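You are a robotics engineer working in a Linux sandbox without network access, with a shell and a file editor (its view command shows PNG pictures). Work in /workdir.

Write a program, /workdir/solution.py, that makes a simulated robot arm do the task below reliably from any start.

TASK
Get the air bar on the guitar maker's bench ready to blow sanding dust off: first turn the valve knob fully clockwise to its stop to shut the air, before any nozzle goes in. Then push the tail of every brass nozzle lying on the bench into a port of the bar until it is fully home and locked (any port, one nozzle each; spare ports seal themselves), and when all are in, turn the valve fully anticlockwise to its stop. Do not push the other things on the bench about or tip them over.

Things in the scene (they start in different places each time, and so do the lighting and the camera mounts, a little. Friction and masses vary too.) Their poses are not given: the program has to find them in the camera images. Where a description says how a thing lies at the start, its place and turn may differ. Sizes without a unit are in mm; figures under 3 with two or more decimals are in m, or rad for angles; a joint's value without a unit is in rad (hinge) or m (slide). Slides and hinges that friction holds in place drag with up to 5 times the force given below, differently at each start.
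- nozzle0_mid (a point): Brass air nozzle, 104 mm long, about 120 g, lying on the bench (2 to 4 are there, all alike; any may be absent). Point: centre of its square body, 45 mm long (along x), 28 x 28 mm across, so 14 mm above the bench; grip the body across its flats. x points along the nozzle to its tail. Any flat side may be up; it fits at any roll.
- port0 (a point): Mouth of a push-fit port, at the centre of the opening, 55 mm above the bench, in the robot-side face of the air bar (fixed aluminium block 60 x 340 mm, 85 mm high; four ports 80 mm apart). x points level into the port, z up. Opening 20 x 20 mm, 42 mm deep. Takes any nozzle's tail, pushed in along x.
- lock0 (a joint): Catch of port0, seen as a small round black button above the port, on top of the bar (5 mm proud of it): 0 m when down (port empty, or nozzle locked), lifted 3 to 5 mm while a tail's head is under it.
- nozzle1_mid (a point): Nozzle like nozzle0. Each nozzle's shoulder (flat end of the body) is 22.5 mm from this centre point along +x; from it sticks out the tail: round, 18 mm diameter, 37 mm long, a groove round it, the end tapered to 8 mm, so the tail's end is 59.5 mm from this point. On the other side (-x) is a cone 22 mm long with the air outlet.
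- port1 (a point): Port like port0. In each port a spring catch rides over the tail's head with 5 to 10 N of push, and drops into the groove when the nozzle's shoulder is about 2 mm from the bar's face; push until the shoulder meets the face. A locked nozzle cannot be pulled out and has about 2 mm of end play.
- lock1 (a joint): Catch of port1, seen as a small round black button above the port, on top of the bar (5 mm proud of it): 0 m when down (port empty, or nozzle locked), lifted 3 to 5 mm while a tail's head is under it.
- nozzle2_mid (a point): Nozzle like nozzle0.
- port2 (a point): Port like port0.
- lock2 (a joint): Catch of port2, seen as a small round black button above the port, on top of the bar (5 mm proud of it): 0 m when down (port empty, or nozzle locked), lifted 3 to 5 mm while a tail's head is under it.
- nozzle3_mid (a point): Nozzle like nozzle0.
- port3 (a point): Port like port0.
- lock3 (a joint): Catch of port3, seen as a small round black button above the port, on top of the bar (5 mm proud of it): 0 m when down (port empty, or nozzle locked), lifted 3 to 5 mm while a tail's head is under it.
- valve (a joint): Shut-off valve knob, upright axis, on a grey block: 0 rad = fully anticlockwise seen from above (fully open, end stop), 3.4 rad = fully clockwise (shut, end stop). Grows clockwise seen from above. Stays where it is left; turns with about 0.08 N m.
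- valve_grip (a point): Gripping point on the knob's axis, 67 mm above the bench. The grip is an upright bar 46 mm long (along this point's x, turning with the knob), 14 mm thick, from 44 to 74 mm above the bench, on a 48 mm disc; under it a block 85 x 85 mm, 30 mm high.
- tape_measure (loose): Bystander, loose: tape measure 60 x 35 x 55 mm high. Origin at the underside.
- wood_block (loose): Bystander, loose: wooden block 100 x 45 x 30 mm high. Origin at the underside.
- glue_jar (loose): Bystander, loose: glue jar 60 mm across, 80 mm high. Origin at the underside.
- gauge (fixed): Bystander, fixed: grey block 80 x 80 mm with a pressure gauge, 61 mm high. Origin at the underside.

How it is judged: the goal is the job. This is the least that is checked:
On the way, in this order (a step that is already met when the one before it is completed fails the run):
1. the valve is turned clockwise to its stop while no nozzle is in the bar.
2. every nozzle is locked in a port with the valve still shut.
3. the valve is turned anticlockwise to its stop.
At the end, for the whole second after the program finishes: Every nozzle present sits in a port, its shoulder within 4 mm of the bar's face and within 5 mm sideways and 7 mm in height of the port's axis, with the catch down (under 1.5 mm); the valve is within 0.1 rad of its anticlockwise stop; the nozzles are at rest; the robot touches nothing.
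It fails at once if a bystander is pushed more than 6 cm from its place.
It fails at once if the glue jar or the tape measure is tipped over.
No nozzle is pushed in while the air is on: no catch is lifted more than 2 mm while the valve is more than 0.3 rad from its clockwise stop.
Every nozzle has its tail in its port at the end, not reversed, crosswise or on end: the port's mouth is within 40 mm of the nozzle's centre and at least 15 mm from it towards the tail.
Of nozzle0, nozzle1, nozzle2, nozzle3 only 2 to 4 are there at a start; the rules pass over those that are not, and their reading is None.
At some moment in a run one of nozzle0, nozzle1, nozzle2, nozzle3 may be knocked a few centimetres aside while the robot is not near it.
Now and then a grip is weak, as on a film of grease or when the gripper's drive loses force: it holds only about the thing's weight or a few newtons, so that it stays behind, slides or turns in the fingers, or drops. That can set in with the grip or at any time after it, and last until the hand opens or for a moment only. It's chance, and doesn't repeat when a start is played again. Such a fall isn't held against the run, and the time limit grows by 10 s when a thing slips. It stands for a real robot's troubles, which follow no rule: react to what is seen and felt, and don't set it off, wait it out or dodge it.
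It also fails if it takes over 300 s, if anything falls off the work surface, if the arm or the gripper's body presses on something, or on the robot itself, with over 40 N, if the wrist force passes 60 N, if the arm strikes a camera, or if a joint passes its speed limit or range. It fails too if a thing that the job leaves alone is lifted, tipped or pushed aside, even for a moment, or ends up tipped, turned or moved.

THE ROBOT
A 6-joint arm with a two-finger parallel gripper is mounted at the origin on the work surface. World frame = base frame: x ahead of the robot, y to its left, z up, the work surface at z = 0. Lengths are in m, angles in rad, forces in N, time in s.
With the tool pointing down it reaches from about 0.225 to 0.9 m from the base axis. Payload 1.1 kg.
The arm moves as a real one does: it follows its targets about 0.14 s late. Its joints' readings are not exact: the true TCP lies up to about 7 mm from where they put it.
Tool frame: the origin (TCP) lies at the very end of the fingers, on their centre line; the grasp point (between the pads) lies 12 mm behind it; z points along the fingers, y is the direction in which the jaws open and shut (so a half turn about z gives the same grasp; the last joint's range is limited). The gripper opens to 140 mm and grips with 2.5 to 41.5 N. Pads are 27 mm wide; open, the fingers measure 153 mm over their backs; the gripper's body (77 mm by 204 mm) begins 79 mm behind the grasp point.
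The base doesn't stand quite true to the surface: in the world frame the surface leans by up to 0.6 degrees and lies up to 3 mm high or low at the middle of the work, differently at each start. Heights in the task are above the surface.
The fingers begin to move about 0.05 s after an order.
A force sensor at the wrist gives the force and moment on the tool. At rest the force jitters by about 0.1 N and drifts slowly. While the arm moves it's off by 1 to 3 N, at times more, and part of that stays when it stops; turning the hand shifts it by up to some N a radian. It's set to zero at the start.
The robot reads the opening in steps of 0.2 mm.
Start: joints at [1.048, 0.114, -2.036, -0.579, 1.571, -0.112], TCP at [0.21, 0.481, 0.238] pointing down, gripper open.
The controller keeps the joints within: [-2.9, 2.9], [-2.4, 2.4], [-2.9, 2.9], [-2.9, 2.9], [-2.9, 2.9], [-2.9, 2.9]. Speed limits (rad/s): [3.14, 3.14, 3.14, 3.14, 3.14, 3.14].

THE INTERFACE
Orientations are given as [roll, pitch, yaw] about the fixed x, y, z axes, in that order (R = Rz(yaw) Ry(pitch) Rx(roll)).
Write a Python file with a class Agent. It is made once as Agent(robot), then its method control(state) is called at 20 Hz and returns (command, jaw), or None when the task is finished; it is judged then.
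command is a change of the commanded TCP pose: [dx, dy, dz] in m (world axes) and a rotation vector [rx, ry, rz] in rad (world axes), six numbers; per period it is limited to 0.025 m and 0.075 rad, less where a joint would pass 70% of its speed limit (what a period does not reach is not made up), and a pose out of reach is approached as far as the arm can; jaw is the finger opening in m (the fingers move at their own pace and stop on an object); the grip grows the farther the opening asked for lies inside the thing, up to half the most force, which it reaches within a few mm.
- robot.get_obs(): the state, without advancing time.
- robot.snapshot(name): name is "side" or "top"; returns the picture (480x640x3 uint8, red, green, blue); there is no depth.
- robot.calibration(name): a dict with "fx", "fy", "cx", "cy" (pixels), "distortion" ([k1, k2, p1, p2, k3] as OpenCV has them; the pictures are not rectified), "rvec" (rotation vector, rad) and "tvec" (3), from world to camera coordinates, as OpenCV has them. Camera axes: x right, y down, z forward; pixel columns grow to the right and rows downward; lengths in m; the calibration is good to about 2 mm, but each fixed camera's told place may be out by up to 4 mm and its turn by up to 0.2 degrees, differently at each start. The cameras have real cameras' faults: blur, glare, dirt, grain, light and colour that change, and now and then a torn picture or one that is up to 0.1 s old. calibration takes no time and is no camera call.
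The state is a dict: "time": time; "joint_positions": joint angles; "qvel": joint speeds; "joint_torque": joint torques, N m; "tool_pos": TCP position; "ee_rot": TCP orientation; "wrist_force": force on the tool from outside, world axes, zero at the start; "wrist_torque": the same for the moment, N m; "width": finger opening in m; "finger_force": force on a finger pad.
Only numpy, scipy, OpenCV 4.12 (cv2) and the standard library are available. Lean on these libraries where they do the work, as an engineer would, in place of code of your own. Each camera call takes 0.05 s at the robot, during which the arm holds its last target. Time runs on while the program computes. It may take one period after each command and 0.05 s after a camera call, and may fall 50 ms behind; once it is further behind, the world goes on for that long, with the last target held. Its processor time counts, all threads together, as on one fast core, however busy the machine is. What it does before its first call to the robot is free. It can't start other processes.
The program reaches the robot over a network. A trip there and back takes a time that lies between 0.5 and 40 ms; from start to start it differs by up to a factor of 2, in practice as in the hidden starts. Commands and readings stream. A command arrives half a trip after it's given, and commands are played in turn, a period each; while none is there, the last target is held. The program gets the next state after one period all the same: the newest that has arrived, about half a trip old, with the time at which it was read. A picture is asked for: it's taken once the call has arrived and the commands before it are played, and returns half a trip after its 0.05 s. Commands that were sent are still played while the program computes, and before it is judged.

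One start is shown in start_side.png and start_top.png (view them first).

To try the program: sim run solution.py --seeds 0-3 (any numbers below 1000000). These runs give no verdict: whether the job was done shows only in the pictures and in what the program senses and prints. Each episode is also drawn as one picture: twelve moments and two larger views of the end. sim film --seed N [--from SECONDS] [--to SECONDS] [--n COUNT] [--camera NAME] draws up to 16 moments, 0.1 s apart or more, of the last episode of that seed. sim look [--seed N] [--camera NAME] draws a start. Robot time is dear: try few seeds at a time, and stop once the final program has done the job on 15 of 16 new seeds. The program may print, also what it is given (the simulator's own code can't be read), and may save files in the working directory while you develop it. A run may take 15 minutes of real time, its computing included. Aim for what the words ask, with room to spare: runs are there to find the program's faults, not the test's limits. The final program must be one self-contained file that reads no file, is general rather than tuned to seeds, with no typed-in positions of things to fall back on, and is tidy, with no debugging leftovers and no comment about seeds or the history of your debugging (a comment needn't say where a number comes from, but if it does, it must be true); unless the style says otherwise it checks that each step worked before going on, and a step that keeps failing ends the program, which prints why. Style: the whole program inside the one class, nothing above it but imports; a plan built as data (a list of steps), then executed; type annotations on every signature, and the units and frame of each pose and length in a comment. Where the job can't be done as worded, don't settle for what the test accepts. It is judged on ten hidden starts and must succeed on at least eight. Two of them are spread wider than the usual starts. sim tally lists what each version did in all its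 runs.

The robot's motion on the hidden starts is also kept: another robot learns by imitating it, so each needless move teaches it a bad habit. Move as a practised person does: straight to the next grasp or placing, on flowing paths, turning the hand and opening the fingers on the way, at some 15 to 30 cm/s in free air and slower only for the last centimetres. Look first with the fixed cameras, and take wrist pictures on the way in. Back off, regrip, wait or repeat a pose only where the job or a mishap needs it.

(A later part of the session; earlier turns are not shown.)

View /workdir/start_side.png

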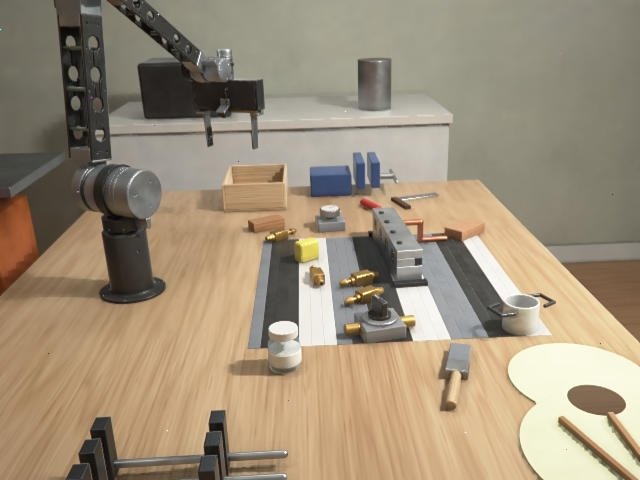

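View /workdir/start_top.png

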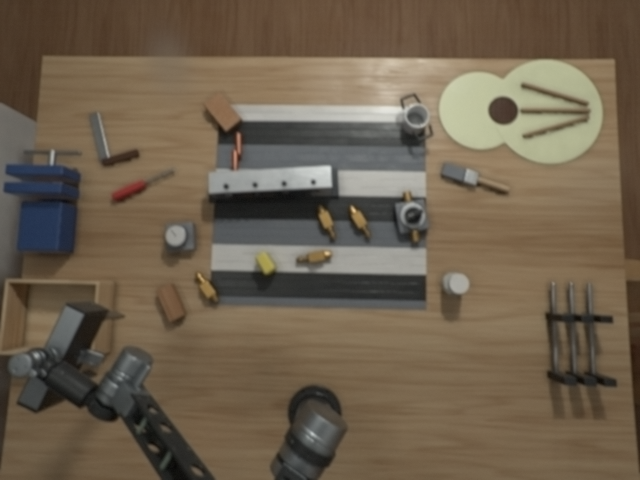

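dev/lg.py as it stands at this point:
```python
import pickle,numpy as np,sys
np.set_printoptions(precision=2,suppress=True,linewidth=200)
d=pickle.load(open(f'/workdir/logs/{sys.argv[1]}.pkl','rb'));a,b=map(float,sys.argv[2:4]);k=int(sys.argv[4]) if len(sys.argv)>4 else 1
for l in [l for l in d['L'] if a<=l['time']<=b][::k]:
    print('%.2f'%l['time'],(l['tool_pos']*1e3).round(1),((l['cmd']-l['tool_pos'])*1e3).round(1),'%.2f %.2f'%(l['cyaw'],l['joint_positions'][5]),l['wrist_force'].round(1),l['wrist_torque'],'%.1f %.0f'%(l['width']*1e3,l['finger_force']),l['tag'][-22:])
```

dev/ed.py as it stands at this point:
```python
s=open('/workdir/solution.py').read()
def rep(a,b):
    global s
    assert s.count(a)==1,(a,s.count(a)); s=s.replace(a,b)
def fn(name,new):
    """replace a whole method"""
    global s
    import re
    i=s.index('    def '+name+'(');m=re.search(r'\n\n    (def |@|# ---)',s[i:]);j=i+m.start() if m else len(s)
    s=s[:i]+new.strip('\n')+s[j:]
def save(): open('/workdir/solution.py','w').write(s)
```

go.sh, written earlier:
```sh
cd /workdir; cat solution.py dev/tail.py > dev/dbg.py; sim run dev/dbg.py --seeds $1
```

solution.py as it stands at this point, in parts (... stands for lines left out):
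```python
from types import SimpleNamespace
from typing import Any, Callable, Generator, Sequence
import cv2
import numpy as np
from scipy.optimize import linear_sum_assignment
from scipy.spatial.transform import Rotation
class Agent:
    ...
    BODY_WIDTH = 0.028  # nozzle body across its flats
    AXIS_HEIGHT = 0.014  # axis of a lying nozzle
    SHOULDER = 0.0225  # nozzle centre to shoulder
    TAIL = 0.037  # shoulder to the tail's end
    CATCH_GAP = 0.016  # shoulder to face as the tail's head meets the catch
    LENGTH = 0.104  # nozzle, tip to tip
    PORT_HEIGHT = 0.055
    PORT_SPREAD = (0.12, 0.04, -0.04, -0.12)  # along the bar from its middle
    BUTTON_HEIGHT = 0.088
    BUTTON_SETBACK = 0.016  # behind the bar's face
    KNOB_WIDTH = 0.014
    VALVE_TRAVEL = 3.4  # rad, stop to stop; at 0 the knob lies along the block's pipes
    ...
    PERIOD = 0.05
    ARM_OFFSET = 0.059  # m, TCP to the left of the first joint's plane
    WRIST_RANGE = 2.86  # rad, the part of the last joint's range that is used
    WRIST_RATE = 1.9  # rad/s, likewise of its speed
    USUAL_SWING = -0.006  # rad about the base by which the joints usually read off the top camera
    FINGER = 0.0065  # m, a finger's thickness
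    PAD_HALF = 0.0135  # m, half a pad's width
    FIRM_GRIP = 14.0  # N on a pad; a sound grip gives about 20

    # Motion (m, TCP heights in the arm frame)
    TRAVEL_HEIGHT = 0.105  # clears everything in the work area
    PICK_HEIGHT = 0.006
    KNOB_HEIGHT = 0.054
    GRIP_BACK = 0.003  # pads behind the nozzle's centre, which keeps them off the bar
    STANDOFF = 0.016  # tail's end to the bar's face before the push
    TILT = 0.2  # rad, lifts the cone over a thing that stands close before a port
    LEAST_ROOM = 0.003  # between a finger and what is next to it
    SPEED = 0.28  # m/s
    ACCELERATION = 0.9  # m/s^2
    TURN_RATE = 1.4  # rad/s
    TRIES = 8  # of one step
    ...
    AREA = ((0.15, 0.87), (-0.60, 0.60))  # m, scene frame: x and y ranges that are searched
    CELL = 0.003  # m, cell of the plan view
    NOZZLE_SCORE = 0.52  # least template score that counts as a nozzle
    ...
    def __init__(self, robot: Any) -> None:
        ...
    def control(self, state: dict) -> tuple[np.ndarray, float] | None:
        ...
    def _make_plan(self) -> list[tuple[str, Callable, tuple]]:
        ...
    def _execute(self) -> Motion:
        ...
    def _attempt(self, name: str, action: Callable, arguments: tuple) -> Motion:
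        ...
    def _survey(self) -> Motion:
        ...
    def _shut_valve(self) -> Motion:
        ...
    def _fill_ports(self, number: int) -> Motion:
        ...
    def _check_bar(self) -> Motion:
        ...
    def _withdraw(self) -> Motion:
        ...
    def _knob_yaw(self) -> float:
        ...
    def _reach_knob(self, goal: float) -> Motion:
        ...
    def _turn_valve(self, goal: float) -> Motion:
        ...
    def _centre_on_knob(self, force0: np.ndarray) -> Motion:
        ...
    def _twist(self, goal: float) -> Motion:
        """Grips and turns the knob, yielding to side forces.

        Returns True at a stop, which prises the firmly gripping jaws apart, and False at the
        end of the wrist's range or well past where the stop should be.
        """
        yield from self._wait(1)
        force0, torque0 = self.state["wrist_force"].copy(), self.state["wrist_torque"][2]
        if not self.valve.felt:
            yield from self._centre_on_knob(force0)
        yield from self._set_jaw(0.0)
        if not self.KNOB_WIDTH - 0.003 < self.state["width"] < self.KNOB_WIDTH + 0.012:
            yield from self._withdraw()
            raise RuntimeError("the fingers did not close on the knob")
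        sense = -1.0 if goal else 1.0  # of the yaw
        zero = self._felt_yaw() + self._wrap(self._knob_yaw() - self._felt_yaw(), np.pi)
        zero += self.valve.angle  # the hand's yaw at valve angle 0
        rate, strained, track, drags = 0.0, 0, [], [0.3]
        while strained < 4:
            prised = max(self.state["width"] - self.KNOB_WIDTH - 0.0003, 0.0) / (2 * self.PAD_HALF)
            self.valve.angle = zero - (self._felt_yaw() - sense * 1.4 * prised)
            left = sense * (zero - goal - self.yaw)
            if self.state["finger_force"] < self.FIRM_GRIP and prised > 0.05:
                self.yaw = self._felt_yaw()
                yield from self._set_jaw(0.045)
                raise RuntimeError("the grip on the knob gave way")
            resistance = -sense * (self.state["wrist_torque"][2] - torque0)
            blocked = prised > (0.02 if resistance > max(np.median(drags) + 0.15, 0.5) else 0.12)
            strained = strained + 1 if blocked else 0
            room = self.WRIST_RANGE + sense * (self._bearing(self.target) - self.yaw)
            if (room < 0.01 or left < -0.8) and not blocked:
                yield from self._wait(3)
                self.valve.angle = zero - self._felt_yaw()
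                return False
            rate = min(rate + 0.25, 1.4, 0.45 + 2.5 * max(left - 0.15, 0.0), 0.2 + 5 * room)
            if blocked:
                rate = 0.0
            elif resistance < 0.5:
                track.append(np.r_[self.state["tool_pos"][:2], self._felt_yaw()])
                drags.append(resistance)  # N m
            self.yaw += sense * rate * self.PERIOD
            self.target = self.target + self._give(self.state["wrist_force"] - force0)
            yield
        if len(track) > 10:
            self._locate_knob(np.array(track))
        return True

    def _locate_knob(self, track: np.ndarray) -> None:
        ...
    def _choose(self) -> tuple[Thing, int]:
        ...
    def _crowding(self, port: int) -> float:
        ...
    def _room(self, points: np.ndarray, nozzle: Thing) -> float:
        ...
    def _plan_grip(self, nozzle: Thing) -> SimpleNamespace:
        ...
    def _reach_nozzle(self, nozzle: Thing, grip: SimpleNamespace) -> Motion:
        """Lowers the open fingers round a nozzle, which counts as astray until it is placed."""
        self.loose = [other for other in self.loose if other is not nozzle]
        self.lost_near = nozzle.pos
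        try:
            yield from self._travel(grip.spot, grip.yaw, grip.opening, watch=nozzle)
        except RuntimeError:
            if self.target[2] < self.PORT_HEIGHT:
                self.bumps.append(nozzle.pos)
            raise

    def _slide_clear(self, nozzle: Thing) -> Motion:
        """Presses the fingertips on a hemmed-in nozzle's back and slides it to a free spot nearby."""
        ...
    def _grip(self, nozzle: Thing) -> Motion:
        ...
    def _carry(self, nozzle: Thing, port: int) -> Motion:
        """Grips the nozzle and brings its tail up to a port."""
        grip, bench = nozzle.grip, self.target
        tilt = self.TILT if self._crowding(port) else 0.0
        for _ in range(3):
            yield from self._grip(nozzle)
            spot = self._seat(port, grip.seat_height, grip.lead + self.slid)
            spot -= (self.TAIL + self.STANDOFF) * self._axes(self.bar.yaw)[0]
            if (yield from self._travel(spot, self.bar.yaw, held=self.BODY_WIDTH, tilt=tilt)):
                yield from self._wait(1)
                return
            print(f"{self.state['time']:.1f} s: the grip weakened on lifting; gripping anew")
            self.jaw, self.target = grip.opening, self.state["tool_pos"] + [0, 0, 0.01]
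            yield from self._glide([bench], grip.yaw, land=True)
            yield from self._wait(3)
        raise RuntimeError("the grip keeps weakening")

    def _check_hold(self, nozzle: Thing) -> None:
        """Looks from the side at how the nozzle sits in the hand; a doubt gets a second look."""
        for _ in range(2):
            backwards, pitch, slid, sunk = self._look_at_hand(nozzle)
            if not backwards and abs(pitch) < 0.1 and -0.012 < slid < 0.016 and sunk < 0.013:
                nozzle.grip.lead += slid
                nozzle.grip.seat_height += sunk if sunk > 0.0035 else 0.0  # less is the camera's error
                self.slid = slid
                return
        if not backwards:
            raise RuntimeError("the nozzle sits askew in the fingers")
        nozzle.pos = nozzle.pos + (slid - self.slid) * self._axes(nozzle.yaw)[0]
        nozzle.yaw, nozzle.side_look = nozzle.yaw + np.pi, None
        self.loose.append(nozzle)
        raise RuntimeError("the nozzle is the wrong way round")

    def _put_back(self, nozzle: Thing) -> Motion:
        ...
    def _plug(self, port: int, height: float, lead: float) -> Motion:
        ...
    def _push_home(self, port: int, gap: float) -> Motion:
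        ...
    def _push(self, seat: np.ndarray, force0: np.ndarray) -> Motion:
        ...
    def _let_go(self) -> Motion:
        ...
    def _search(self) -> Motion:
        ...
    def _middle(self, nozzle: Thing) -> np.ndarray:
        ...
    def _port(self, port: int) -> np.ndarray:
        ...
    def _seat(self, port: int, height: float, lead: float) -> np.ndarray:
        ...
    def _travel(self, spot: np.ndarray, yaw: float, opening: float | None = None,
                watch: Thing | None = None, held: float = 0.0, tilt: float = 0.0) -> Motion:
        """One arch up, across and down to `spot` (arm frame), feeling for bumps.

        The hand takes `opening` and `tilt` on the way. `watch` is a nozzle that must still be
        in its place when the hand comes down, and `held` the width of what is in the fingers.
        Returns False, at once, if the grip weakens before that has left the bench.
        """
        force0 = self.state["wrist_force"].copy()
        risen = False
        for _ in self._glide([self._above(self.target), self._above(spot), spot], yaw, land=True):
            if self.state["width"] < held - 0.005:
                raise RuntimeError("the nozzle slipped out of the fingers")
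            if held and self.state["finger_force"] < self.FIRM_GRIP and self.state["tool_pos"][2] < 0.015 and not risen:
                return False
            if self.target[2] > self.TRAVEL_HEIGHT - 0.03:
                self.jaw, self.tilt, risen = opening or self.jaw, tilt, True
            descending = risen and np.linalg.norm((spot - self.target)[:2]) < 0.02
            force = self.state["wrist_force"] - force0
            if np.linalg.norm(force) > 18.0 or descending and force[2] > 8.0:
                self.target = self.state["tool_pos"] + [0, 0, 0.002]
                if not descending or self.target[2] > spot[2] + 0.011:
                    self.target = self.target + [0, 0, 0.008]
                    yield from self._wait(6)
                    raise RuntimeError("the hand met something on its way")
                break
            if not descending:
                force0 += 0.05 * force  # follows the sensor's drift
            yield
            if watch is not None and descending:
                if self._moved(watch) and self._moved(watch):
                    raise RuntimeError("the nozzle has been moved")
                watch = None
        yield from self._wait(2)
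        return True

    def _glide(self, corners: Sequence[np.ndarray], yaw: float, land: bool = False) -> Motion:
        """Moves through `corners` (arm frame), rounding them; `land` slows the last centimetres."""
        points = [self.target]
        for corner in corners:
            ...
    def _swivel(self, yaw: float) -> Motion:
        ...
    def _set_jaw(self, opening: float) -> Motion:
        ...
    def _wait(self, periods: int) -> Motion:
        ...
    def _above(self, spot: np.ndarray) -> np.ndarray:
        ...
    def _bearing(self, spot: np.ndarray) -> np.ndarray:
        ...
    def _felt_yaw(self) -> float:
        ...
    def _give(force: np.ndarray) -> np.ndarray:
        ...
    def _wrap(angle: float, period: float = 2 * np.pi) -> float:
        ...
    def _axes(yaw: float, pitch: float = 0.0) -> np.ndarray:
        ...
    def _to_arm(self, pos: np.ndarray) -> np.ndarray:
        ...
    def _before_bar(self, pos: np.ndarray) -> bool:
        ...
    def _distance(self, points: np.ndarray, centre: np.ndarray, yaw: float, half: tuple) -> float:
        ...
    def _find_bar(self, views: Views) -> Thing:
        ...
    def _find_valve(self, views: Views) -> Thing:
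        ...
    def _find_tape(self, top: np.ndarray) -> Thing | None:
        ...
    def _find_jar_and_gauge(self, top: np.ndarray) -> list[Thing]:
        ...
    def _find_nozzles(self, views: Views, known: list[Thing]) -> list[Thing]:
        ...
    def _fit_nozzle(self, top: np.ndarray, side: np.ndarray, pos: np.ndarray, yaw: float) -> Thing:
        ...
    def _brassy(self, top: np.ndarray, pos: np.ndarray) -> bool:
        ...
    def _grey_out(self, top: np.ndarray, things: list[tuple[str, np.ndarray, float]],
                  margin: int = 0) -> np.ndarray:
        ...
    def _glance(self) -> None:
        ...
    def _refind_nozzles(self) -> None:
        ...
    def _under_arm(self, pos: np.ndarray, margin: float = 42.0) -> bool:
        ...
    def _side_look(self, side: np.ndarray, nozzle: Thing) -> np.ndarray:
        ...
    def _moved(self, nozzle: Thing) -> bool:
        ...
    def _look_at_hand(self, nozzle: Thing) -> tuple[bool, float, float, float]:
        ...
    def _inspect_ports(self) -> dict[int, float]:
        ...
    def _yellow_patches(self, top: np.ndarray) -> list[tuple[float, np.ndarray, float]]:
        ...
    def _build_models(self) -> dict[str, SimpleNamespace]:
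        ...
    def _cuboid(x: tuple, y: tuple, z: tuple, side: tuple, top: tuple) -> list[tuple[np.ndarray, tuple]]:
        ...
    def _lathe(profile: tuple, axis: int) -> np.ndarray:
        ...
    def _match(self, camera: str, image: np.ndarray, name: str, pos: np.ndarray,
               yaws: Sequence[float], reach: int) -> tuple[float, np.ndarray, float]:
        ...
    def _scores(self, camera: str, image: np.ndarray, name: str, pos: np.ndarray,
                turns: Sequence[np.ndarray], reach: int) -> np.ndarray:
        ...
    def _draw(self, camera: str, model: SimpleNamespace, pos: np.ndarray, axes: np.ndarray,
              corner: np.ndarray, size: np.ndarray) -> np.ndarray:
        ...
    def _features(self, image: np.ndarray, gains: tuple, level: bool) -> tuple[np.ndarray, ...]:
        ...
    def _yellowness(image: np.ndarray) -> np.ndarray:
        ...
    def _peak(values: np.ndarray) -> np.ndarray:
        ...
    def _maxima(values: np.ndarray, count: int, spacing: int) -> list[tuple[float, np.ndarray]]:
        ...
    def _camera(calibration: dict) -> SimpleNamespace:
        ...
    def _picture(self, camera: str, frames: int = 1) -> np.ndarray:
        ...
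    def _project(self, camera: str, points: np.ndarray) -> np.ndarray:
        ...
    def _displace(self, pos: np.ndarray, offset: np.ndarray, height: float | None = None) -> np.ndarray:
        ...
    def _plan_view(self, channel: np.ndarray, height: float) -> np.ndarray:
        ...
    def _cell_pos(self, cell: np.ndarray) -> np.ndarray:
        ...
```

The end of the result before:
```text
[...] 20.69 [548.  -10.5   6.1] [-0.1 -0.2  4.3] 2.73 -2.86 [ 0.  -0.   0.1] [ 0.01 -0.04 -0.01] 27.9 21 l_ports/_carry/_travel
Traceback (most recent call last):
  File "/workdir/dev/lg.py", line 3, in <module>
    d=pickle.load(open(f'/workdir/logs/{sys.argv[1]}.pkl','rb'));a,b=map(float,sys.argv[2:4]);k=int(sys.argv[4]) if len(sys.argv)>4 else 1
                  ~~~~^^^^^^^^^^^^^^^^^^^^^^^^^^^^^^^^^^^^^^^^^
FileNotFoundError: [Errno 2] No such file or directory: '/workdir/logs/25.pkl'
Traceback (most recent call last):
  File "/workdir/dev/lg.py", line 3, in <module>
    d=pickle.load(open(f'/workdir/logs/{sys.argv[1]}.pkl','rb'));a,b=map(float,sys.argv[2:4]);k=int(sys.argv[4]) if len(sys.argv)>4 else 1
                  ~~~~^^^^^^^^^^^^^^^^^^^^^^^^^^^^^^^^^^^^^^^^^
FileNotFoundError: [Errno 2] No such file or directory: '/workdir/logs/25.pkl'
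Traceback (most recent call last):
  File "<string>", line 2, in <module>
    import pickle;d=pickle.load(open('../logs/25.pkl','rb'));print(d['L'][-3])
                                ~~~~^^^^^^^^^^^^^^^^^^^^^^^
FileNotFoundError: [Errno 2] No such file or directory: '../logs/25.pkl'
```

```bash
cd /workdir && cat solution.py dev/tail.py > dev/dbg3.py && cat >> dev/dbg3.py <<'E'
_B=Agent
class Agent(_B):
    def control(s,st):
        if st['time']>8 and not hasattr(s,'dd'): s.dd=1;P=s.P;s.P=[];s.dump();s.P=P
        if st['time']>19.5: print('%.2f'%st['time'],(st['tool_pos']*1e3).round(1),(s.target*1e3).round(1),'%.2f'%s.yaw,st['joint_positions'].round(3),st['wrist_force'].round(1),st['wrist_torque'].round(2),'%.1f %.0f'%(st['width']*1e3,st['finger_force']),s.L[-1]['tag'][-16:])
        if st['time']>22.5: return None
        return super().control(st)
E
sim run dev/dbg3.py --seeds 109 2>&1 | cut -c1-230 | head -70; python3 dev/lg.py 25 2.9 5.6 1| cut -c1-170
```

```text
seed 109: stopped at 21.09 s: the force at the wrist passed 60 N (21.09 s, 0.27 s of it while the program computed)
  peaks (forces smoothed over 0.04 s; joint_speed as a share of its limit): {'wrist_N': 61.18, 'joint_speed': 0.5}
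  printed:
    0.1 bar [ 0.658 -0.085  0.   ] -0.05 valve [0.431 0.382 0.   ] 0.16 1.56 [([0.532, 0.162], 3.67, 0.74), ([0.573, -0.167], 2.72, 0.74)]
    4.5 twist True angle 1.87 swing -0.0086 stretch 2.5
    4.8 s, shut the valve: the knob stuck 1.53 rad from its stop
    7.2 twist True angle 3.39 swing -0.0009 stretch 4.5
    log 25
    11.0 picked [0.532 0.162] skew 0.00 z 7.5 open 54
       held 0.72/0.72/0.54 row 1.4 14.1 hand False 0.00 1.5 sunk 3.7 lead 3.0 tilt 0.0
    16.7 push [-0.   0.9 -2.8] trim [0. 0. 0.] F [-19.2   1.2   7.3]
    19.55 [ 582.2 -168.1   63.8] [ 580.1 -170.2   40.3] 2.48 [-0.379  0.574 -1.977 -0.981  1.572 -2.852] [ 0.9  1.2 -0.6] [-0.04  0.02  0.  ] 60.4 0 h_nozzle/_travel
    19.60 [ 581.7 -168.5   56. ] [ 580.1 -170.2   35.1] 2.48 [-0.379  0.59  -1.979 -0.998  1.572 -2.855] [ 0.8 -0.  -0.4] [-0.03  0.02  0.02] 60.4 0 h_nozzle/_travel
    19.65 [ 581.5 -168.7   49.2] [ 580.1 -170.2   30.4] 2.48 [-0.38   0.604 -1.981 -1.013  1.572 -2.856] [ 0.8 -0.7  0.6] [-0.03  0.01 -0.  ] 60.4 0 h_nozzle/_travel
    19.70 [ 581.5 -168.8   43.2] [ 580.1 -170.2   26.2] 2.48 [-0.38   0.617 -1.982 -1.027  1.572 -2.857] [ 1.3 -0.5 -0. ] [-0.02  0.01  0.01] 60.4 0 h_nozzle/_travel
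    19.75 [ 581.5 -168.8   37.8] [ 580.1 -170.2   22.6] 2.48 [-0.38   0.628 -1.983 -1.04   1.572 -2.858] [-0.8  0.4 -0.1] [-0.01  0.01  0.02] 60.4 0 h_nozzle/_travel
    19.80 [ 581.4 -168.9   32.8] [ 580.1 -170.2   19.3] 2.48 [-0.38   0.639 -1.984 -1.051  1.572 -2.858] [-0.5 -0.2 -0.8] [-0.    0.03  0.01] 60.4 0 h_nozzle/_travel
    19.85 [ 581.2 -169.    28.4] [ 580.1 -170.2   16.4] 2.48 [-0.38   0.648 -1.985 -1.061  1.572 -2.858] [ 0.2 -0.3  0. ] [-0.03  0.    0.01] 60.4 0 h_nozzle/_travel
    19.90 [ 581.1 -169.1   24.5] [ 580.1 -170.2   13.8] 2.48 [-0.381  0.657 -1.985 -1.07   1.572 -2.859] [ 0.2 -0.2 -0.2] [-0.04  0.    0.01] 60.4 0 h_nozzle/_travel
    19.95 [ 580.9 -169.2   21. ] [ 580.1 -170.2   11.5] 2.48 [-0.381  0.664 -1.986 -1.077  1.572 -2.859] [ 0.7 -0.1 -0.3] [-0.01  0.02  0.01] 60.4 0 h_nozzle/_travel
    20.00 [ 580.8 -169.3   18. ] [ 580.1 -170.2    9.5] 2.48 [-0.381  0.671 -1.986 -1.084  1.572 -2.859] [-0.   0.1  0. ] [-0.01  0.02  0.01] 60.4 0 h_nozzle/_travel
    20.05 [ 580.8 -169.4   15.3] [ 580.1 -170.2    7.7] 2.48 [-0.381  0.677 -1.986 -1.09   1.572 -2.859] [ 0.3 -0.1 -0.2] [-0.02  0.01 -0.01] 60.4 0 h_nozzle/_travel
    20.10 [ 580.7 -169.4   13. ] [ 580.1 -170.2    6.8] 2.48 [-0.381  0.682 -1.986 -1.095  1.572 -2.859] [0.7 0.5 0.1] [-0.01  0.02  0.  ] 60.4 0 h_nozzle/_travel
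    20.15 [ 580.6 -169.5   10.9] [ 580.1 -170.2    6. ] 2.48 [-0.382  0.686 -1.986 -1.099  1.572 -2.859] [ 0.5 -0.3 -0. ] [-0.03  0.01  0.01] 60.4 0 h_nozzle/_travel
    20.20 [ 580.5 -169.5    9.3] [ 580.1 -170.2    6. ] 2.48 [-0.382  0.69  -1.986 -1.103  1.572 -2.859] [ 0.2 -0.8  0.2] [-0.01  0.02  0.01] 60.4 0 le/_travel/_wait
    20.25 [ 580.6 -169.5    8.5] [ 580.1 -170.2    6. ] 2.48 [-0.382  0.692 -1.986 -1.105  1.572 -2.859] [-8.7  2.6 13.6] [0.71 1.67 0.04] 60.4 6 le/_travel/_wait
    20.30 [ 580.6 -169.5    8.5] [ 580.1 -170.2    6. ] 2.48 [-0.382  0.692 -1.987 -1.107  1.572 -2.859] [-9.7  3.2 16.1] [0.75 1.92 0.02] 60.4 8 p/_grip/_set_jaw
    20.35 [ 581.  -169.6    8.6] [ 580.1 -170.2    6. ] 2.48 [-0.382  0.692 -1.987 -1.108  1.572 -2.859] [-0.3  0.1  3.7] [0.04 0.01 0.01] 57.0 2 p/_grip/_set_jaw
    20.40 [ 581.1 -169.7    8.6] [ 580.1 -170.2    6. ] 2.48 [-0.382  0.692 -1.987 -1.109  1.572 -2.859] [-0.2 -0.2  5.1] [-0.    0.01  0.02] 48.7 2 p/_grip/_set_jaw
    20.45 [ 581.3 -169.7    8.6] [ 580.1 -170.2    6. ] 2.48 [-0.382  0.693 -1.986 -1.11   1.572 -2.859] [ 0.3 -0.4  4.1] [ 0.04 -0.24  0.01] 38.6 3 p/_grip/_set_jaw
    20.50 [ 581.3 -169.9    8.6] [ 580.1 -170.2    6. ] 2.48 [-0.382  0.693 -1.986 -1.11   1.572 -2.859] [-0.5  0.1  6.4] [ 0.03  0.03 -0.  ] 30.1 21 p/_grip/_set_jaw
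    20.55 [ 581.3 -169.9    8.6] [ 580.1 -170.2    6. ] 2.48 [-0.382  0.693 -1.986 -1.11   1.572 -2.859] [-1.3  0.   7.1] [0.04 0.24 0.  ] 30.1 21 p/_grip/_set_jaw
    20.6 swivel -0.12 width 30.1
    20.60 [ 581.3 -169.9    8.6] [ 580.1 -170.2    6. ] 2.46 [-0.382  0.693 -1.986 -1.11   1.572 -2.859] [-1.1  0.4  7.1] [ 0.05  0.24 -0.02] 30.1 21 /_swivel/_swivel
    20.65 [ 581.3 -169.9    8.6] [ 580.1 -170.2    6. ] 2.42 [-0.382  0.693 -1.986 -1.11   1.572 -2.856] [-1.   0.4  7.2] [0.09 0.19 0.12] 30.1 21 /_swivel/_swivel
    20.70 [ 581.3 -169.8    8.6] [ 580.1 -170.2    6. ] 2.38 [-0.382  0.693 -1.986 -1.11   1.572 -2.843] [-0.3  1.   6.5] [ 0.2  -0.03  0.15] 30.1 22 /_swivel/_swivel
    20.75 [ 581.4 -169.7    8.6] [ 580.1 -170.2    6. ] 2.36 [-0.382  0.693 -1.986 -1.11   1.572 -2.819] [0.3 0.9 6.3] [ 0.24 -0.11  0.14] 30.1 22 /_swivel/_swivel
    20.80 [ 581.5 -169.7    8.6] [ 580.1 -170.2    6. ] 2.36 [-0.382  0.693 -1.986 -1.11   1.573 -2.792] [0.6 1.7 6.1] [ 0.28 -0.14  0.14] 30.1 22 el/_swivel/_wait
    20.85 [ 581.5 -169.6    8.6] [ 580.1 -170.2    6. ] 2.36 [-0.382  0.693 -1.986 -1.11   1.573 -2.771] [0.6 1.3 5.7] [ 0.33 -0.18  0.14] 30.1 22 el/_swivel/_wait
    20.90 [ 581.6 -169.6    8.6] [ 580.1 -170.2    6. ] 2.36 [-0.382  0.693 -1.986 -1.11   1.573 -2.758] [0.8 1.6 5.6] [ 0.33 -0.16  0.13] 30.1 22 el/_swivel/_wait
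    20.95 [ 581.6 -169.6    8.6] [ 580.1 -170.2    6. ] 2.36 [-0.382  0.693 -1.986 -1.11   1.573 -2.751] [1.1 1.8 5.7] [ 0.35 -0.18  0.13] 30.1 22 p/_grip/_set_jaw
    21.00 [ 581.  -170.5    8.5] [ 580.1 -170.2    6. ] 2.36 [-0.382  0.693 -1.986 -1.109  1.57  -2.747] [-10.4  -1.   14. ] [-0.25  2.05  0.11] 33.5 7 p/_grip/_set_jaw
    21.05 [ 578.6 -173.3    8.5] [ 580.1 -170.2    6. ] 2.36 [-0.384  0.691 -1.989 -1.108  1.559 -2.748] [-41.2  -5.1  48.1] [-0.25  8.02  0.61] 41.8 24 p/_grip/_set_jaw
seed 109 drawn, picture: /workdir/pics/film_113_109.png
1 run
2.94 [433.5 379.7  55.5] [-0.5 -0.8 -1.5] 1.75 -1.13 [ 1.2 -0.  -0.5] [ 0.04 -0.31  0.04] 27.9 1 _twist/_centre_on_knob
2.99 [434.2 379.8  55.7] [-0.8 -0.7 -2.2] 1.75 -1.13 [ 8.6  3.9 -8. ] [ 0.88 -1.68  0.18] 25.9 5 _twist/_centre_on_knob
3.04 [435.  380.   55.8] [-0.9 -0.6 -2.8] 1.75 -1.13 [ 11.6   5.1 -10.2] [ 1.29 -2.29  0.22] 24.2 7 _twist/_centre_on_knob
3.09 [435.5 380.1  55.7] [-0.9 -0.4 -3.3] 1.75 -1.13 [11.   5.  -8.6] [ 1.16 -2.11  0.18] 23.2 6 _twist/_centre_on_knob
3.14 [435.9 380.1  55.6] [-0.8 -0.4 -3.4] 1.75 -1.13 [ 8.4  3.7 -4.7] [ 0.81 -1.69  0.15] 22.6 5 _twist/_centre_on_knob
3.19 [436.3 380.2  55.5] [-0.9 -0.4 -3.3] 1.75 -1.13 [ 5.8  1.3 -0.7] [ 0.36 -1.18  0.09] 22.0 3 _twist/_centre_on_knob
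3.24 [436.7 380.3  55.3] [-1.1 -0.5 -3. ] 1.75 -1.13 [ 3.3 -0.4  2.9] [-0.05 -0.7   0.04] 21.6 2 _twist/_centre_on_knob
3.29 [437.  380.4  55.1] [-1.2 -0.6 -2.7] 1.75 -1.13 [ 3.1 -0.5  3.6] [-0.05 -0.7   0.04] 20.8 2 _twist/_centre_on_knob
3.34 [437.5 380.6  55.1] [-1.5 -0.7 -2.5] 1.75 -1.13 [ 4.4 -0.6  3.3] [-0.09 -0.93  0.06] 19.8 2 _twist/_centre_on_knob
3.39 [438.  380.7  55.2] [-1.6 -0.8 -2.5] 1.75 -1.13 [ 6.  -0.2  2.5] [-0.04 -1.2   0.07] 18.6 3 _twist/_centre_on_knob
3.44 [438.3 380.7  55.2] [-2.  -0.9 -2.5] 1.75 -1.13 [ 4.9 -0.8  3. ] [-0.1  -0.96  0.37] 17.6 17 _twist/_twist/_set_jaw
3.49 [438.3 380.7  55.1] [-1.9 -0.9 -2.5] 1.75 -1.13 [ 3.8 -0.9  5.2] [-0.17 -0.8   0.35] 17.4 19 _twist/_twist/_set_jaw
3.54 [438.3 380.7  55.1] [-1.9 -0.9 -2.5] 1.75 -1.13 [ 3.7 -1.5  5.6] [-0.2  -0.81  0.36] 17.4 19 _twist/_twist/_set_jaw
3.59 [438.3 380.7  55.1] [-1.9 -0.9 -2.5] 1.75 -1.13 [ 3.5 -1.5  5.7] [-0.27 -0.79  0.35] 17.4 19 _twist/_twist/_set_jaw
3.64 [438.3 380.7  55.1] [-1.8 -0.9 -2.2] 1.73 -1.13 [ 3.6 -1.5  6. ] [-0.28 -0.75  0.36] 17.4 19 rn_valve/_twist/_twist
3.69 [438.3 380.7  55.1] [-1.6 -1.  -1.9] 1.71 -1.13 [ 3.8 -1.4  5.9] [-0.27 -0.76  0.35] 17.4 19 rn_valve/_twist/_twist
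3.74 [438.3 380.7  55.1] [-1.4 -1.  -1.6] 1.67 -1.13 [ 3.8 -1.6  6.1] [-0.29 -0.76  0.38] 17.4 19 rn_valve/_twist/_twist
3.79 [438.3 380.7  55.1] [-1.2 -1.1 -1.3] 1.62 -1.12 [ 2.9 -1.8  7. ] [-0.38 -0.59  0.38] 17.4 19 rn_valve/_twist/_twist
3.84 [438.2 380.7  55.1] [-1.1 -1.2 -0.8] 1.56 -1.10 [ 0.9 -2.9  9.2] [-0.55 -0.25  0.39] 17.4 20 rn_valve/_twist/_twist
3.89 [438.  380.6  55.1] [-0.9 -1.3 -0.2] 1.49 -1.08 [-0.  -3.2 10. ] [-0.58 -0.03  0.42] 17.4 20 rn_valve/_twist/_twist
3.94 [437.8 380.5  55.1] [-0.6 -1.3  0.2] 1.42 -1.04 [-0.5 -2.6  8.6] [-0.5   0.02  0.41] 17.4 20 rn_valve/_twist/_twist
3.99 [437.4 380.4  55.1] [-0.3 -1.3  0.5] 1.42 -0.98 [-0.8 -2.7  7. ] [-0.46  0.14  0.41] 17.6 20 rn_valve/_twist/_twist
4.04 [437.  380.3  55.1] [ 0.  -1.3  0.8] 1.42 -0.93 [-2.  -2.3  5.6] [-0.33  0.27  0.41] 17.6 20 rn_valve/_twist/_twist
4.09 [436.6 380.3  55.2] [ 0.4 -1.3  0.8] 1.41 -0.88 [-1.1 -0.8  2.4] [-0.03  0.09  0.38] 17.4 20 rn_valve/_twist/_twist
4.14 [436.4 380.2  55.2] [ 0.7 -1.2  0.8] 1.38 -0.84 [ 0.7  0.8 -0.2] [ 0.27 -0.16  0.37] 17.4 20 rn_valve/_twist/_twist
4.19 [436.2 380.2  55.2] [ 0.9 -1.1  0.7] 1.34 -0.82 [ 1.5  2.4 -1.9] [ 0.43 -0.3   0.38] 17.4 20 rn_valve/_twist/_twist
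4.24 [436.1 380.2  55.2] [ 1.1 -1.   0.7] 1.29 -0.81 [ 1.2  1.9 -1.4] [ 0.46 -0.22  0.39] 17.4 20 rn_valve/_twist/_twist
4.29 [436.  380.2  55.2] [ 1.2 -1.   0.7] 1.23 -0.78 [-0.   1.3  0.4] [0.37 0.   0.4 ] 17.4 20 rn_valve/_twist/_twist
4.34 [435.8 380.2  55.2] [ 1.4 -1.   0.7] 1.23 -0.75 [-1.7  1.1  1. ] [0.26 0.39 0.41] 17.6 20 rn_valve/_twist/_twist
4.39 [435.6 380.2  55.1] [ 1.4 -1.   0.8] 1.23 -0.71 [-4.   0.   2.9] [0.17 0.79 0.42] 17.6 20 rn_valve/_twist/_twist
4.44 [435.3 380.3  55.1] [ 1.4 -1.   1. ] 1.23 -0.67 [-5.3  1.7  3.6] [0.2  1.01 0.42] 17.6 20 rn_valve/_twist/_twist
4.49 [435.2 380.3  55.1] [ 1.3 -1.   1.1] 1.23 -0.65 [-6.3  1.7  3.4] [0.25 0.97 0.4 ] 17.6 20 rn_valve/_twist/_twist
4.54 [435.  380.3  55.1] [ 1.4 -1.   1.1] 1.23 -0.63 [-4.1  1.6  2.3] [0.29 0.75 0.41] 17.6 20 e/_turn_valve/_set_jaw
4.59 [434.9 380.3  55.2] [ 1.5 -1.   1.1] 1.23 -0.63 [-2.7  2.4 -0.1] [0.53 0.55 0.41] 17.6 20 e/_turn_valve/_set_jaw
4.64 [435.5 379.5  55.3] [ 0.9 -0.2  0.9] 1.23 -0.62 [ 0.9 -1.6 -0.1] [-0.1  -0.06  0.01] 21.0 0 e/_turn_valve/_set_jaw
4.69 [435.7 379.4  55.5] [ 0.7 -0.1  0.7] 1.23 -0.62 [ 0.  -0.4 -0.1] [-0.01 -0.01  0.  ] 29.5 0 e/_turn_valve/_set_jaw
4.74 [435.8 379.4  55.8] [ 0.6 -0.1  0.4] 1.23 -0.62 [-0.  -0.7 -0.3] [-0.02 -0.01 -0.  ] 38.6 0 e/_turn_valve/_set_jaw
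4.79 [435.9 379.5  56.1] [ 0.6 -0.2  0.1] 1.28 -0.62 [ 0.3 -0.  -0.1] [0.01 0.   0.01] 42.8 0 ve/_twist/_twist/_wait
4.84 [435.9 379.5  56.3] [ 0.5 -0.2 -0.1] 1.28 -0.62 [ 0.1 -0.1 -0.1] [ 0.01 -0.   -0.01] 44.2 0 _twist/_twist/_set_jaw
4.89 [436.  379.5  56.4] [ 0.5 -0.2 -0.2] 1.28 -0.63 [0.3 0.3 0.2] [ 0.   -0.01 -0.  ] 44.7 0 _twist/_twist/_set_jaw
4.94 [436.  379.5  56.5] [ 0.4 -0.3 -0.3] 1.28 -0.64 [0.6 0.9 0.4] [0.   0.01 0.01] 41.4 0 _twist/_twist/_set_jaw
4.99 [436.  379.6  56.6] [ 0.4 -0.3 -0.4] 1.28 -0.65 [ 0.  -0.   0.2] [-0.   -0.01 -0.01] 33.1 0 _twist/_twist/_set_jaw
5.04 [436.  379.6  56.6] [ 0.4 -0.3 -0.4] 1.28 -0.66 [ 0.4 -0.1 -0.4] [-0.   -0.    0.02] 23.2 0 _twist/_twist/_set_jaw
5.09 [435.  380.1  56.6] [ 1.4 -0.8 -0.3] 1.28 -0.66 [-9.3 -2.5  6.7] [-0.53  2.17  0.39] 16.4 20 _twist/_twist/_set_jaw
5.14 [434.9 380.1  56.6] [ 1.2 -0.8 -0.3] 1.27 -0.67 [-6.6 -0.1  2. ] [0.09 1.32 0.37] 16.2 20 rn_valve/_twist/_twist
5.19 [434.9 380.1  56.6] [ 0.8 -0.8 -0.2] 1.24 -0.67 [-6.4  0.1  1.8] [0.03 1.27 0.35] 16.2 20 rn_valve/_twist/_twist
5.24 [434.9 380.1  56.6] [ 0.5 -0.8 -0.2] 1.21 -0.67 [-6.2 -0.   1.7] [0.05 1.3  0.36] 16.2 20 rn_valve/_twist/_twist
5.29 [434.9 380.   56.6] [ 0.2 -0.8 -0.1] 1.16 -0.66 [-5.8 -0.1  1.5] [0.14 1.22 0.42] 16.4 20 rn_valve/_twist/_twist
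5.34 [434.7 380.1  56.6] [ 0.1 -0.8 -0.1] 1.09 -0.64 [-5.9  0.9  0.7] [0.31 1.07 0.43] 16.4 20 rn_valve/_twist/_twist
5.39 [434.5 380.1  56.6] [ 0.  -0.8 -0.1] 1.02 -0.61 [-5.5  1.1  0.5] [0.45 0.92 0.42] 16.4 20 rn_valve/_twist/_twist
5.44 [434.2 380.2  56.6] [ 0.2 -0.7 -0.1] 0.95 -0.57 [-3.2  2.8 -0.7] [0.54 0.88 0.42] 16.4 20 rn_valve/_twist/_twist
5.49 [433.9 380.3  56.6] [ 0.3 -0.7 -0.1] 0.88 -0.52 [-4.2  1.9 -0.8] [0.62 0.95 0.42] 16.4 20 rn_valve/_twist/_twist
5.54 [433.5 380.4  56.6] [ 0.4 -0.7 -0.1] 0.81 -0.46 [-4.8  3.3 -0.7] [0.64 1.06 0.44] 16.4 20 rn_valve/_twist/_twist
5.59 [433.1 380.6  56.6] [ 0.5 -0.7 -0.1] 0.74 -0.39 [-6.9  3.1 -0. ] [0.63 1.18 0.43] 16.4 20 rn_valve/_twist/_twist
```

```bash
cd /workdir/dev && cat > e15.py <<'E'
from ed import *
rep("PICK_HEIGHT = 0.006","PICK_HEIGHT = 0.008")
rep("KNOB_HEIGHT = 0.054","KNOB_HEIGHT = 0.055")
rep("0.5) else 0.12)","0.5) else 0.2)")
rep("sunk if sunk > 0.0035 else","sunk if sunk > 0.005 else")
rep('''            if not descending:
                force0 += 0.05 * force  # follows the sensor's drift
''','''            if not descending or self.target[2] > spot[2] + 0.01:
                force0 += 0.1 * force  # follows the sensor's drift
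''')
rep('''                watch = None
        yield from self._wait(2)
        return True
''','''                watch = None
        yield from self._wait(3)
        # Fingertips that rest on the bench would jam when they open or close
        if not held and (self.state["wrist_force"] - force0)[2] > 2.5:
            self.target = np.r_[self.target[:2], self.state["tool_pos"][2] + 0.003]
            yield from self._wait(4)
        return True
''')
rep('''                self.target = self.state["tool_pos"] + [0, 0, 0.002]
                if not descending or self.target[2] > spot[2] + 0.011:
                    self.target = self.target + [0, 0, 0.008]
''','''                self.target = self.state["tool_pos"] + [0, 0, 0.003]
                if not descending or self.target[2] > spot[2] + 0.011:
                    self.target = self.target + [0, 0, 0.007]
''')
rep('''                self.bumps.append(nozzle.pos)
            raise
''','''                self.bumps.append(nozzle.pos)
            raise
        grip.spot[2] = self.target[2] + 0.001  # the hand is still settling as the fingers close
        self.target = np.r_[self.target[:2], grip.spot[2]]
''')
rep('''tilt=tilt)):
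                yield from self._wait(1)
                return
''','''tilt=tilt)):
                return
''')
save()
E
python3 e15.py; cd ..; bash dev/go.sh 109 2>&1 | cut -c1-250 | head -30; python3 - <<'E'
import pickle,numpy as np
np.set_printoptions(precision=1,suppress=True,linewidth=200)
d=pickle.load(open('logs/26.pkl','rb'))
for l in [l for l in d['L'] if l['tool_pos'][2]<.014]:
    print('%.2f'%l['time'],(l['tool_pos']*1e3).round(1),(l['cmd'][2]*1e3).round(1),l['wrist_force'].round(1),'%.1f'%(l['width']*1e3),l['tag'][-20:])
E
```

```text
seed 109: ran (42.34 s, 0.42 s of it while the program computed)
  peaks (forces smoothed over 0.04 s; joint_speed as a share of its limit): {'wrist_N': 20.68, 'joint_speed': 0.5}
  printed:
    0.1 bar [ 0.658 -0.085  0.   ] -0.05 valve [0.431 0.382 0.   ] 0.16 1.56 [([0.532, 0.162], 3.67, 0.74), ([0.573, -0.167], 2.72, 0.74)]
    6.3 twist True angle 3.37 swing -0.0016 stretch 4.5
    10.0 picked [0.532 0.162] skew 0.00 z 9.6 open 54
       held 0.74/0.74/0.55 row 1.4 13.1 hand False 0.00 1.5 sunk 3.6 lead 3.0 tilt 0.0
    15.7 push [0.  1.2 1. ] trim [0. 0. 0.] F [-19.6   3.2   6.7]
    19.6 swivel -0.09 width 29.7
    20.2 swivel 0.09 width 57.4
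    20.9 picked [ 0.573 -0.167] skew -0.24 z 10.1 open 60
    21.7 s, plug in nozzle 2: the nozzle slipped out of the fingers
       plugged 0.70 gap 2.7 lat -2.2;23.6 refind [([0.575, -0.174], 2.46, 0.72)]
    26.6 picked [ 0.575 -0.174] skew -0.00 z 9.5 open 54
       held 0.60/0.60/0.42 row 0.2 29.6 hand False 0.00 10.5 sunk 0.4 lead 3.0 tilt 0.0
    31.9 push [-2.8  2.7 -0.9] trim [0.  0.9 0.5] F [-18.6   1.4   5.7]
       plugged 0.70 gap 2.7 lat -2.1;   plugged 0.67 gap 2.3 lat -1.5;39.8 twist True angle -0.01 swing -0.0016 stretch 4.5
    Done: 2 nozzles are locked in and the air is on.
    log 26
seed 109 drawn, picture: /workdir/pics/film_114_109.png
1 run
9.59 [539.7 164.4  12.8] 8.0 [ 0.6 -0.3 -0.4] 54.1 nozzle/_travel/_wait
9.64 [539.6 164.4  11.3] 8.0 [ 0.2 -0.3 -0.1] 54.1 nozzle/_travel/_wait
9.69 [539.5 164.4  10.2] 8.0 [0.2 0.2 0.2] 54.1 nozzle/_travel/_wait
9.74 [539.5 164.4   9.6] 9.0 [0.3 0.1 0.2] 54.1 _grip/_grip/_set_jaw
9.79 [539.6 164.4   9.4] 9.0 [ 0.3 -0.   0.2] 54.1 _grip/_grip/_set_jaw
9.84 [539.6 164.4   9.4] 9.0 [ 0.3 -0.2  0.4] 50.5 _grip/_grip/_set_jaw
9.89 [539.6 164.4   9.4] 9.0 [ 0.4 -0.1  0.2] 42.2 _grip/_grip/_set_jaw
9.94 [539.6 164.5   9.5] 9.0 [-1.2  1.6  0.3] 32.1 _grip/_grip/_set_jaw
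9.99 [539.6 164.4   9.6] 9.0 [ 0.4  0.  -1.3] 27.9 _grip/_grip/_set_jaw
10.04 [539.4 164.3   9.6] 10.2 [ 0.9 -0.  -0.8] 27.9 ports/_carry/_travel
10.09 [539.3 164.3   9.6] 13.4 [ 0.5 -0.3 -0.8] 27.9 ports/_carry/_travel
10.14 [539.2 164.3   9.7] 18.8 [ 0.3 -0.6 -1. ] 27.9 ports/_carry/_travel
10.19 [539.  164.2  10.2] 26.4 [ 0.4 -0.1 -1.2] 27.9 ports/_carry/_travel
10.24 [538.6 164.2  12. ] 36.2 [ 0.  -0.1 -1.4] 27.9 ports/_carry/_travel
19.18 [ 580.5 -169.8   12.9] 8.0 [ 0.8 -0.3 -0.4] 60.4 nozzle/_travel/_wait
19.23 [ 580.4 -169.8   11.3] 8.0 [ 0.8 -0.2  0.2] 60.4 nozzle/_travel/_wait
19.28 [ 580.4 -169.8   10.2] 8.0 [ 0.8 -0.1 -0.5] 60.4 nozzle/_travel/_wait
19.33 [ 580.3 -169.8    9.6] 9.0 [ 0.4 -0.2 -0.1] 60.4 _grip/_grip/_set_jaw
19.38 [ 580.4 -169.9    9.4] 9.0 [ 0.2 -0.2  0.3] 60.4 _grip/_grip/_set_jaw
19.43 [ 580.4 -169.9    9.4] 9.0 [ 0.4 -0.4  0.5] 57.0 _grip/_grip/_set_jaw
19.48 [ 580.4 -169.9    9.4] 9.0 [-0.1 -0.3  0.6] 48.5 _grip/_grip/_set_jaw
19.53 [ 580.5 -169.9    9.5] 9.0 [1.5 1.8 0.2] 38.6 _grip/_grip/_set_jaw
19.58 [ 580.4 -170.     9.6] 9.0 [ 0.4  0.4 -0.3] 29.7 _grip/_grip/_set_jaw
19.63 [ 580.3 -170.     9.6] 9.0 [ 0.3 -0.5 -0.6] 29.7 grip/_swivel/_swivel
19.68 [ 580.2 -169.9    9.6] 9.0 [ 0.1 -0.5 -0.7] 29.7 grip/_swivel/_swivel
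19.73 [ 580.1 -169.9    9.6] 9.0 [ 0.1 -0.3 -1. ] 29.7 grip/_swivel/_swivel
19.78 [ 580.1 -169.9    9.6] 9.0 [-0.2 -0.2 -1.5] 29.7 grip/_swivel/_swivel
19.83 [ 580.1 -169.9    9.7] 9.0 [-0.3 -0.6 -1.4] 29.7 swivel/_swivel/_wait
19.88 [ 580.1 -169.9    9.7] 9.0 [ 0.2  0.1 -1. ] 29.7 swivel/_swivel/_wait
19.93 [ 580.2 -169.9    9.8] 9.0 [ 0.3  0.  -1.4] 29.7 swivel/_swivel/_wait
19.98 [ 580.2 -169.9    9.8] 9.0 [ 0.1 -0.6 -1. ] 29.7 _grip/_grip/_set_jaw
20.03 [ 580.2 -169.9    9.8] 9.0 [ 0.1 -0.1 -1.3] 29.7 _grip/_grip/_set_jaw
20.08 [ 580.3 -169.9    9.9] 9.0 [0.2 0.3 0.1] 33.3 _grip/_grip/_set_jaw
20.13 [ 580.3 -169.9   10.1] 9.0 [ 0.3 -0.2  0.1] 41.6 _grip/_grip/_set_jaw
20.18 [ 580.4 -169.9   10.2] 9.0 [-0.  -0.4  0.4] 51.7 _grip/_grip/_set_jaw
20.23 [ 580.4 -169.9   10.2] 9.0 [-0.  -0.2  0.4] 57.4 grip/_swivel/_swivel
20.28 [ 580.4 -169.9   10.2] 9.0 [-0.1 -0.2  0.4] 59.4 grip/_swivel/_swivel
20.33 [ 580.4 -169.9   10.2] 9.0 [ 0.  -0.1  0.4] 60.2 grip/_swivel/_swivel
20.38 [ 580.4 -169.9   10.2] 9.0 [-0.1 -0.4  0.4] 60.4 grip/_swivel/_swivel
20.43 [ 580.4 -169.9   10.2] 9.0 [-0.8 -0.5 -0. ] 60.4 swivel/_swivel/_wait
20.48 [ 580.3 -169.9   10.2] 9.0 [-0.2  0.1  0.3] 60.4 swivel/_swivel/_wait
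20.53 [ 580.3 -169.9   10.2] 9.0 [0.4 0.1 0.3] 60.4 swivel/_swivel/_wait
20.58 [ 580.3 -169.9   10.2] 9.0 [ 0.2 -0.   0.4] 60.4 _grip/_grip/_set_jaw
20.63 [ 580.3 -169.9   10.2] 9.0 [-0.  -0.5  0.4] 60.4 _grip/_grip/_set_jaw
20.68 [ 580.3 -169.9   10.2] 9.0 [ 0.2 -0.2  0.6] 57.0 _grip/_grip/_set_jaw
20.73 [ 580.3 -169.9   10.2] 9.0 [-0.  -0.1  0.7] 48.5 _grip/_grip/_set_jaw
20.78 [ 580.2 -169.8   10.1] 9.0 [ 0.1 -0.   0.3] 38.6 _grip/_grip/_set_jaw
20.83 [ 580.2 -169.8   10.1] 9.0 [0.5 0.6 0.4] 28.1 _grip/_grip/_set_jaw
20.88 [ 580.2 -169.8   10.1] 10.1 [ 0.3 -0.1 -0. ] 28.1 ports/_carry/_travel
20.93 [ 580.2 -169.8   10.1] 13.5 [ 0.3 -0.2  0.1] 28.1 ports/_carry/_travel
20.98 [ 580.2 -169.8   10.1] 19.0 [ 0.1 -0.  -0.1] 28.1 ports/_carry/_travel
21.03 [ 579.8 -169.7   10.4] 26.8 [ 0.1 -0.3 -1.7] 28.1 ports/_carry/_travel
21.08 [ 579.5 -169.5   11.9] 36.8 [ 0.8 -0.3 -1.6] 28.1 ports/_carry/_travel
26.17 [ 581.7 -177.5   12.6] 8.0 [-0.2 -0.3 -0.1] 54.1 nozzle/_travel/_wait
26.22 [ 581.6 -177.5   11.2] 8.0 [ 0.5 -0.4 -0.1] 54.1 nozzle/_travel/_wait
26.27 [ 581.6 -177.4   10.2] 8.0 [ 0.1 -0.3  0. ] 54.1 nozzle/_travel/_wait
26.32 [ 581.6 -177.4    9.6] 9.0 [ 0.2 -0.1  0.1] 54.1 _grip/_grip/_set_jaw
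26.37 [ 581.6 -177.5    9.4] 9.0 [ 0.2 -0.2 -0.1] 54.1 _grip/_grip/_set_jaw
26.42 [ 581.7 -177.5    9.4] 9.0 [ 0.4 -0.2  0.6] 50.5 _grip/_grip/_set_jaw
26.47 [ 581.6 -177.5    9.4] 9.0 [ 0.5 -0.1  0.4] 42.2 _grip/_grip/_set_jaw
26.52 [ 581.7 -177.4    9.5] 9.0 [1.4 2.  0.8] 32.1 _grip/_grip/_set_jaw
26.57 [ 581.6 -177.4    9.5] 9.0 [ 0.2 -0.3 -0.6] 28.1 _grip/_grip/_set_jaw
26.62 [ 581.5 -177.4    9.5] 10.1 [ 0.  -0.3 -0.5] 28.1 ports/_carry/_travel
26.67 [ 581.5 -177.3    9.5] 13.4 [ 0.1 -0.2 -1.1] 28.1 ports/_carry/_travel
26.72 [ 581.4 -177.2    9.6] 18.9 [ 0.1 -0.6 -1.3] 28.1 ports/_carry/_travel
26.77 [ 581.1 -177.1   10.2] 26.6 [-0.1 -0.3 -1.5] 28.1 ports/_carry/_travel
26.82 [ 580.8 -177.    11.9] 36.5 [ 0.2  0.4 -2.8] 28.1 ports/_carry/_travel
```

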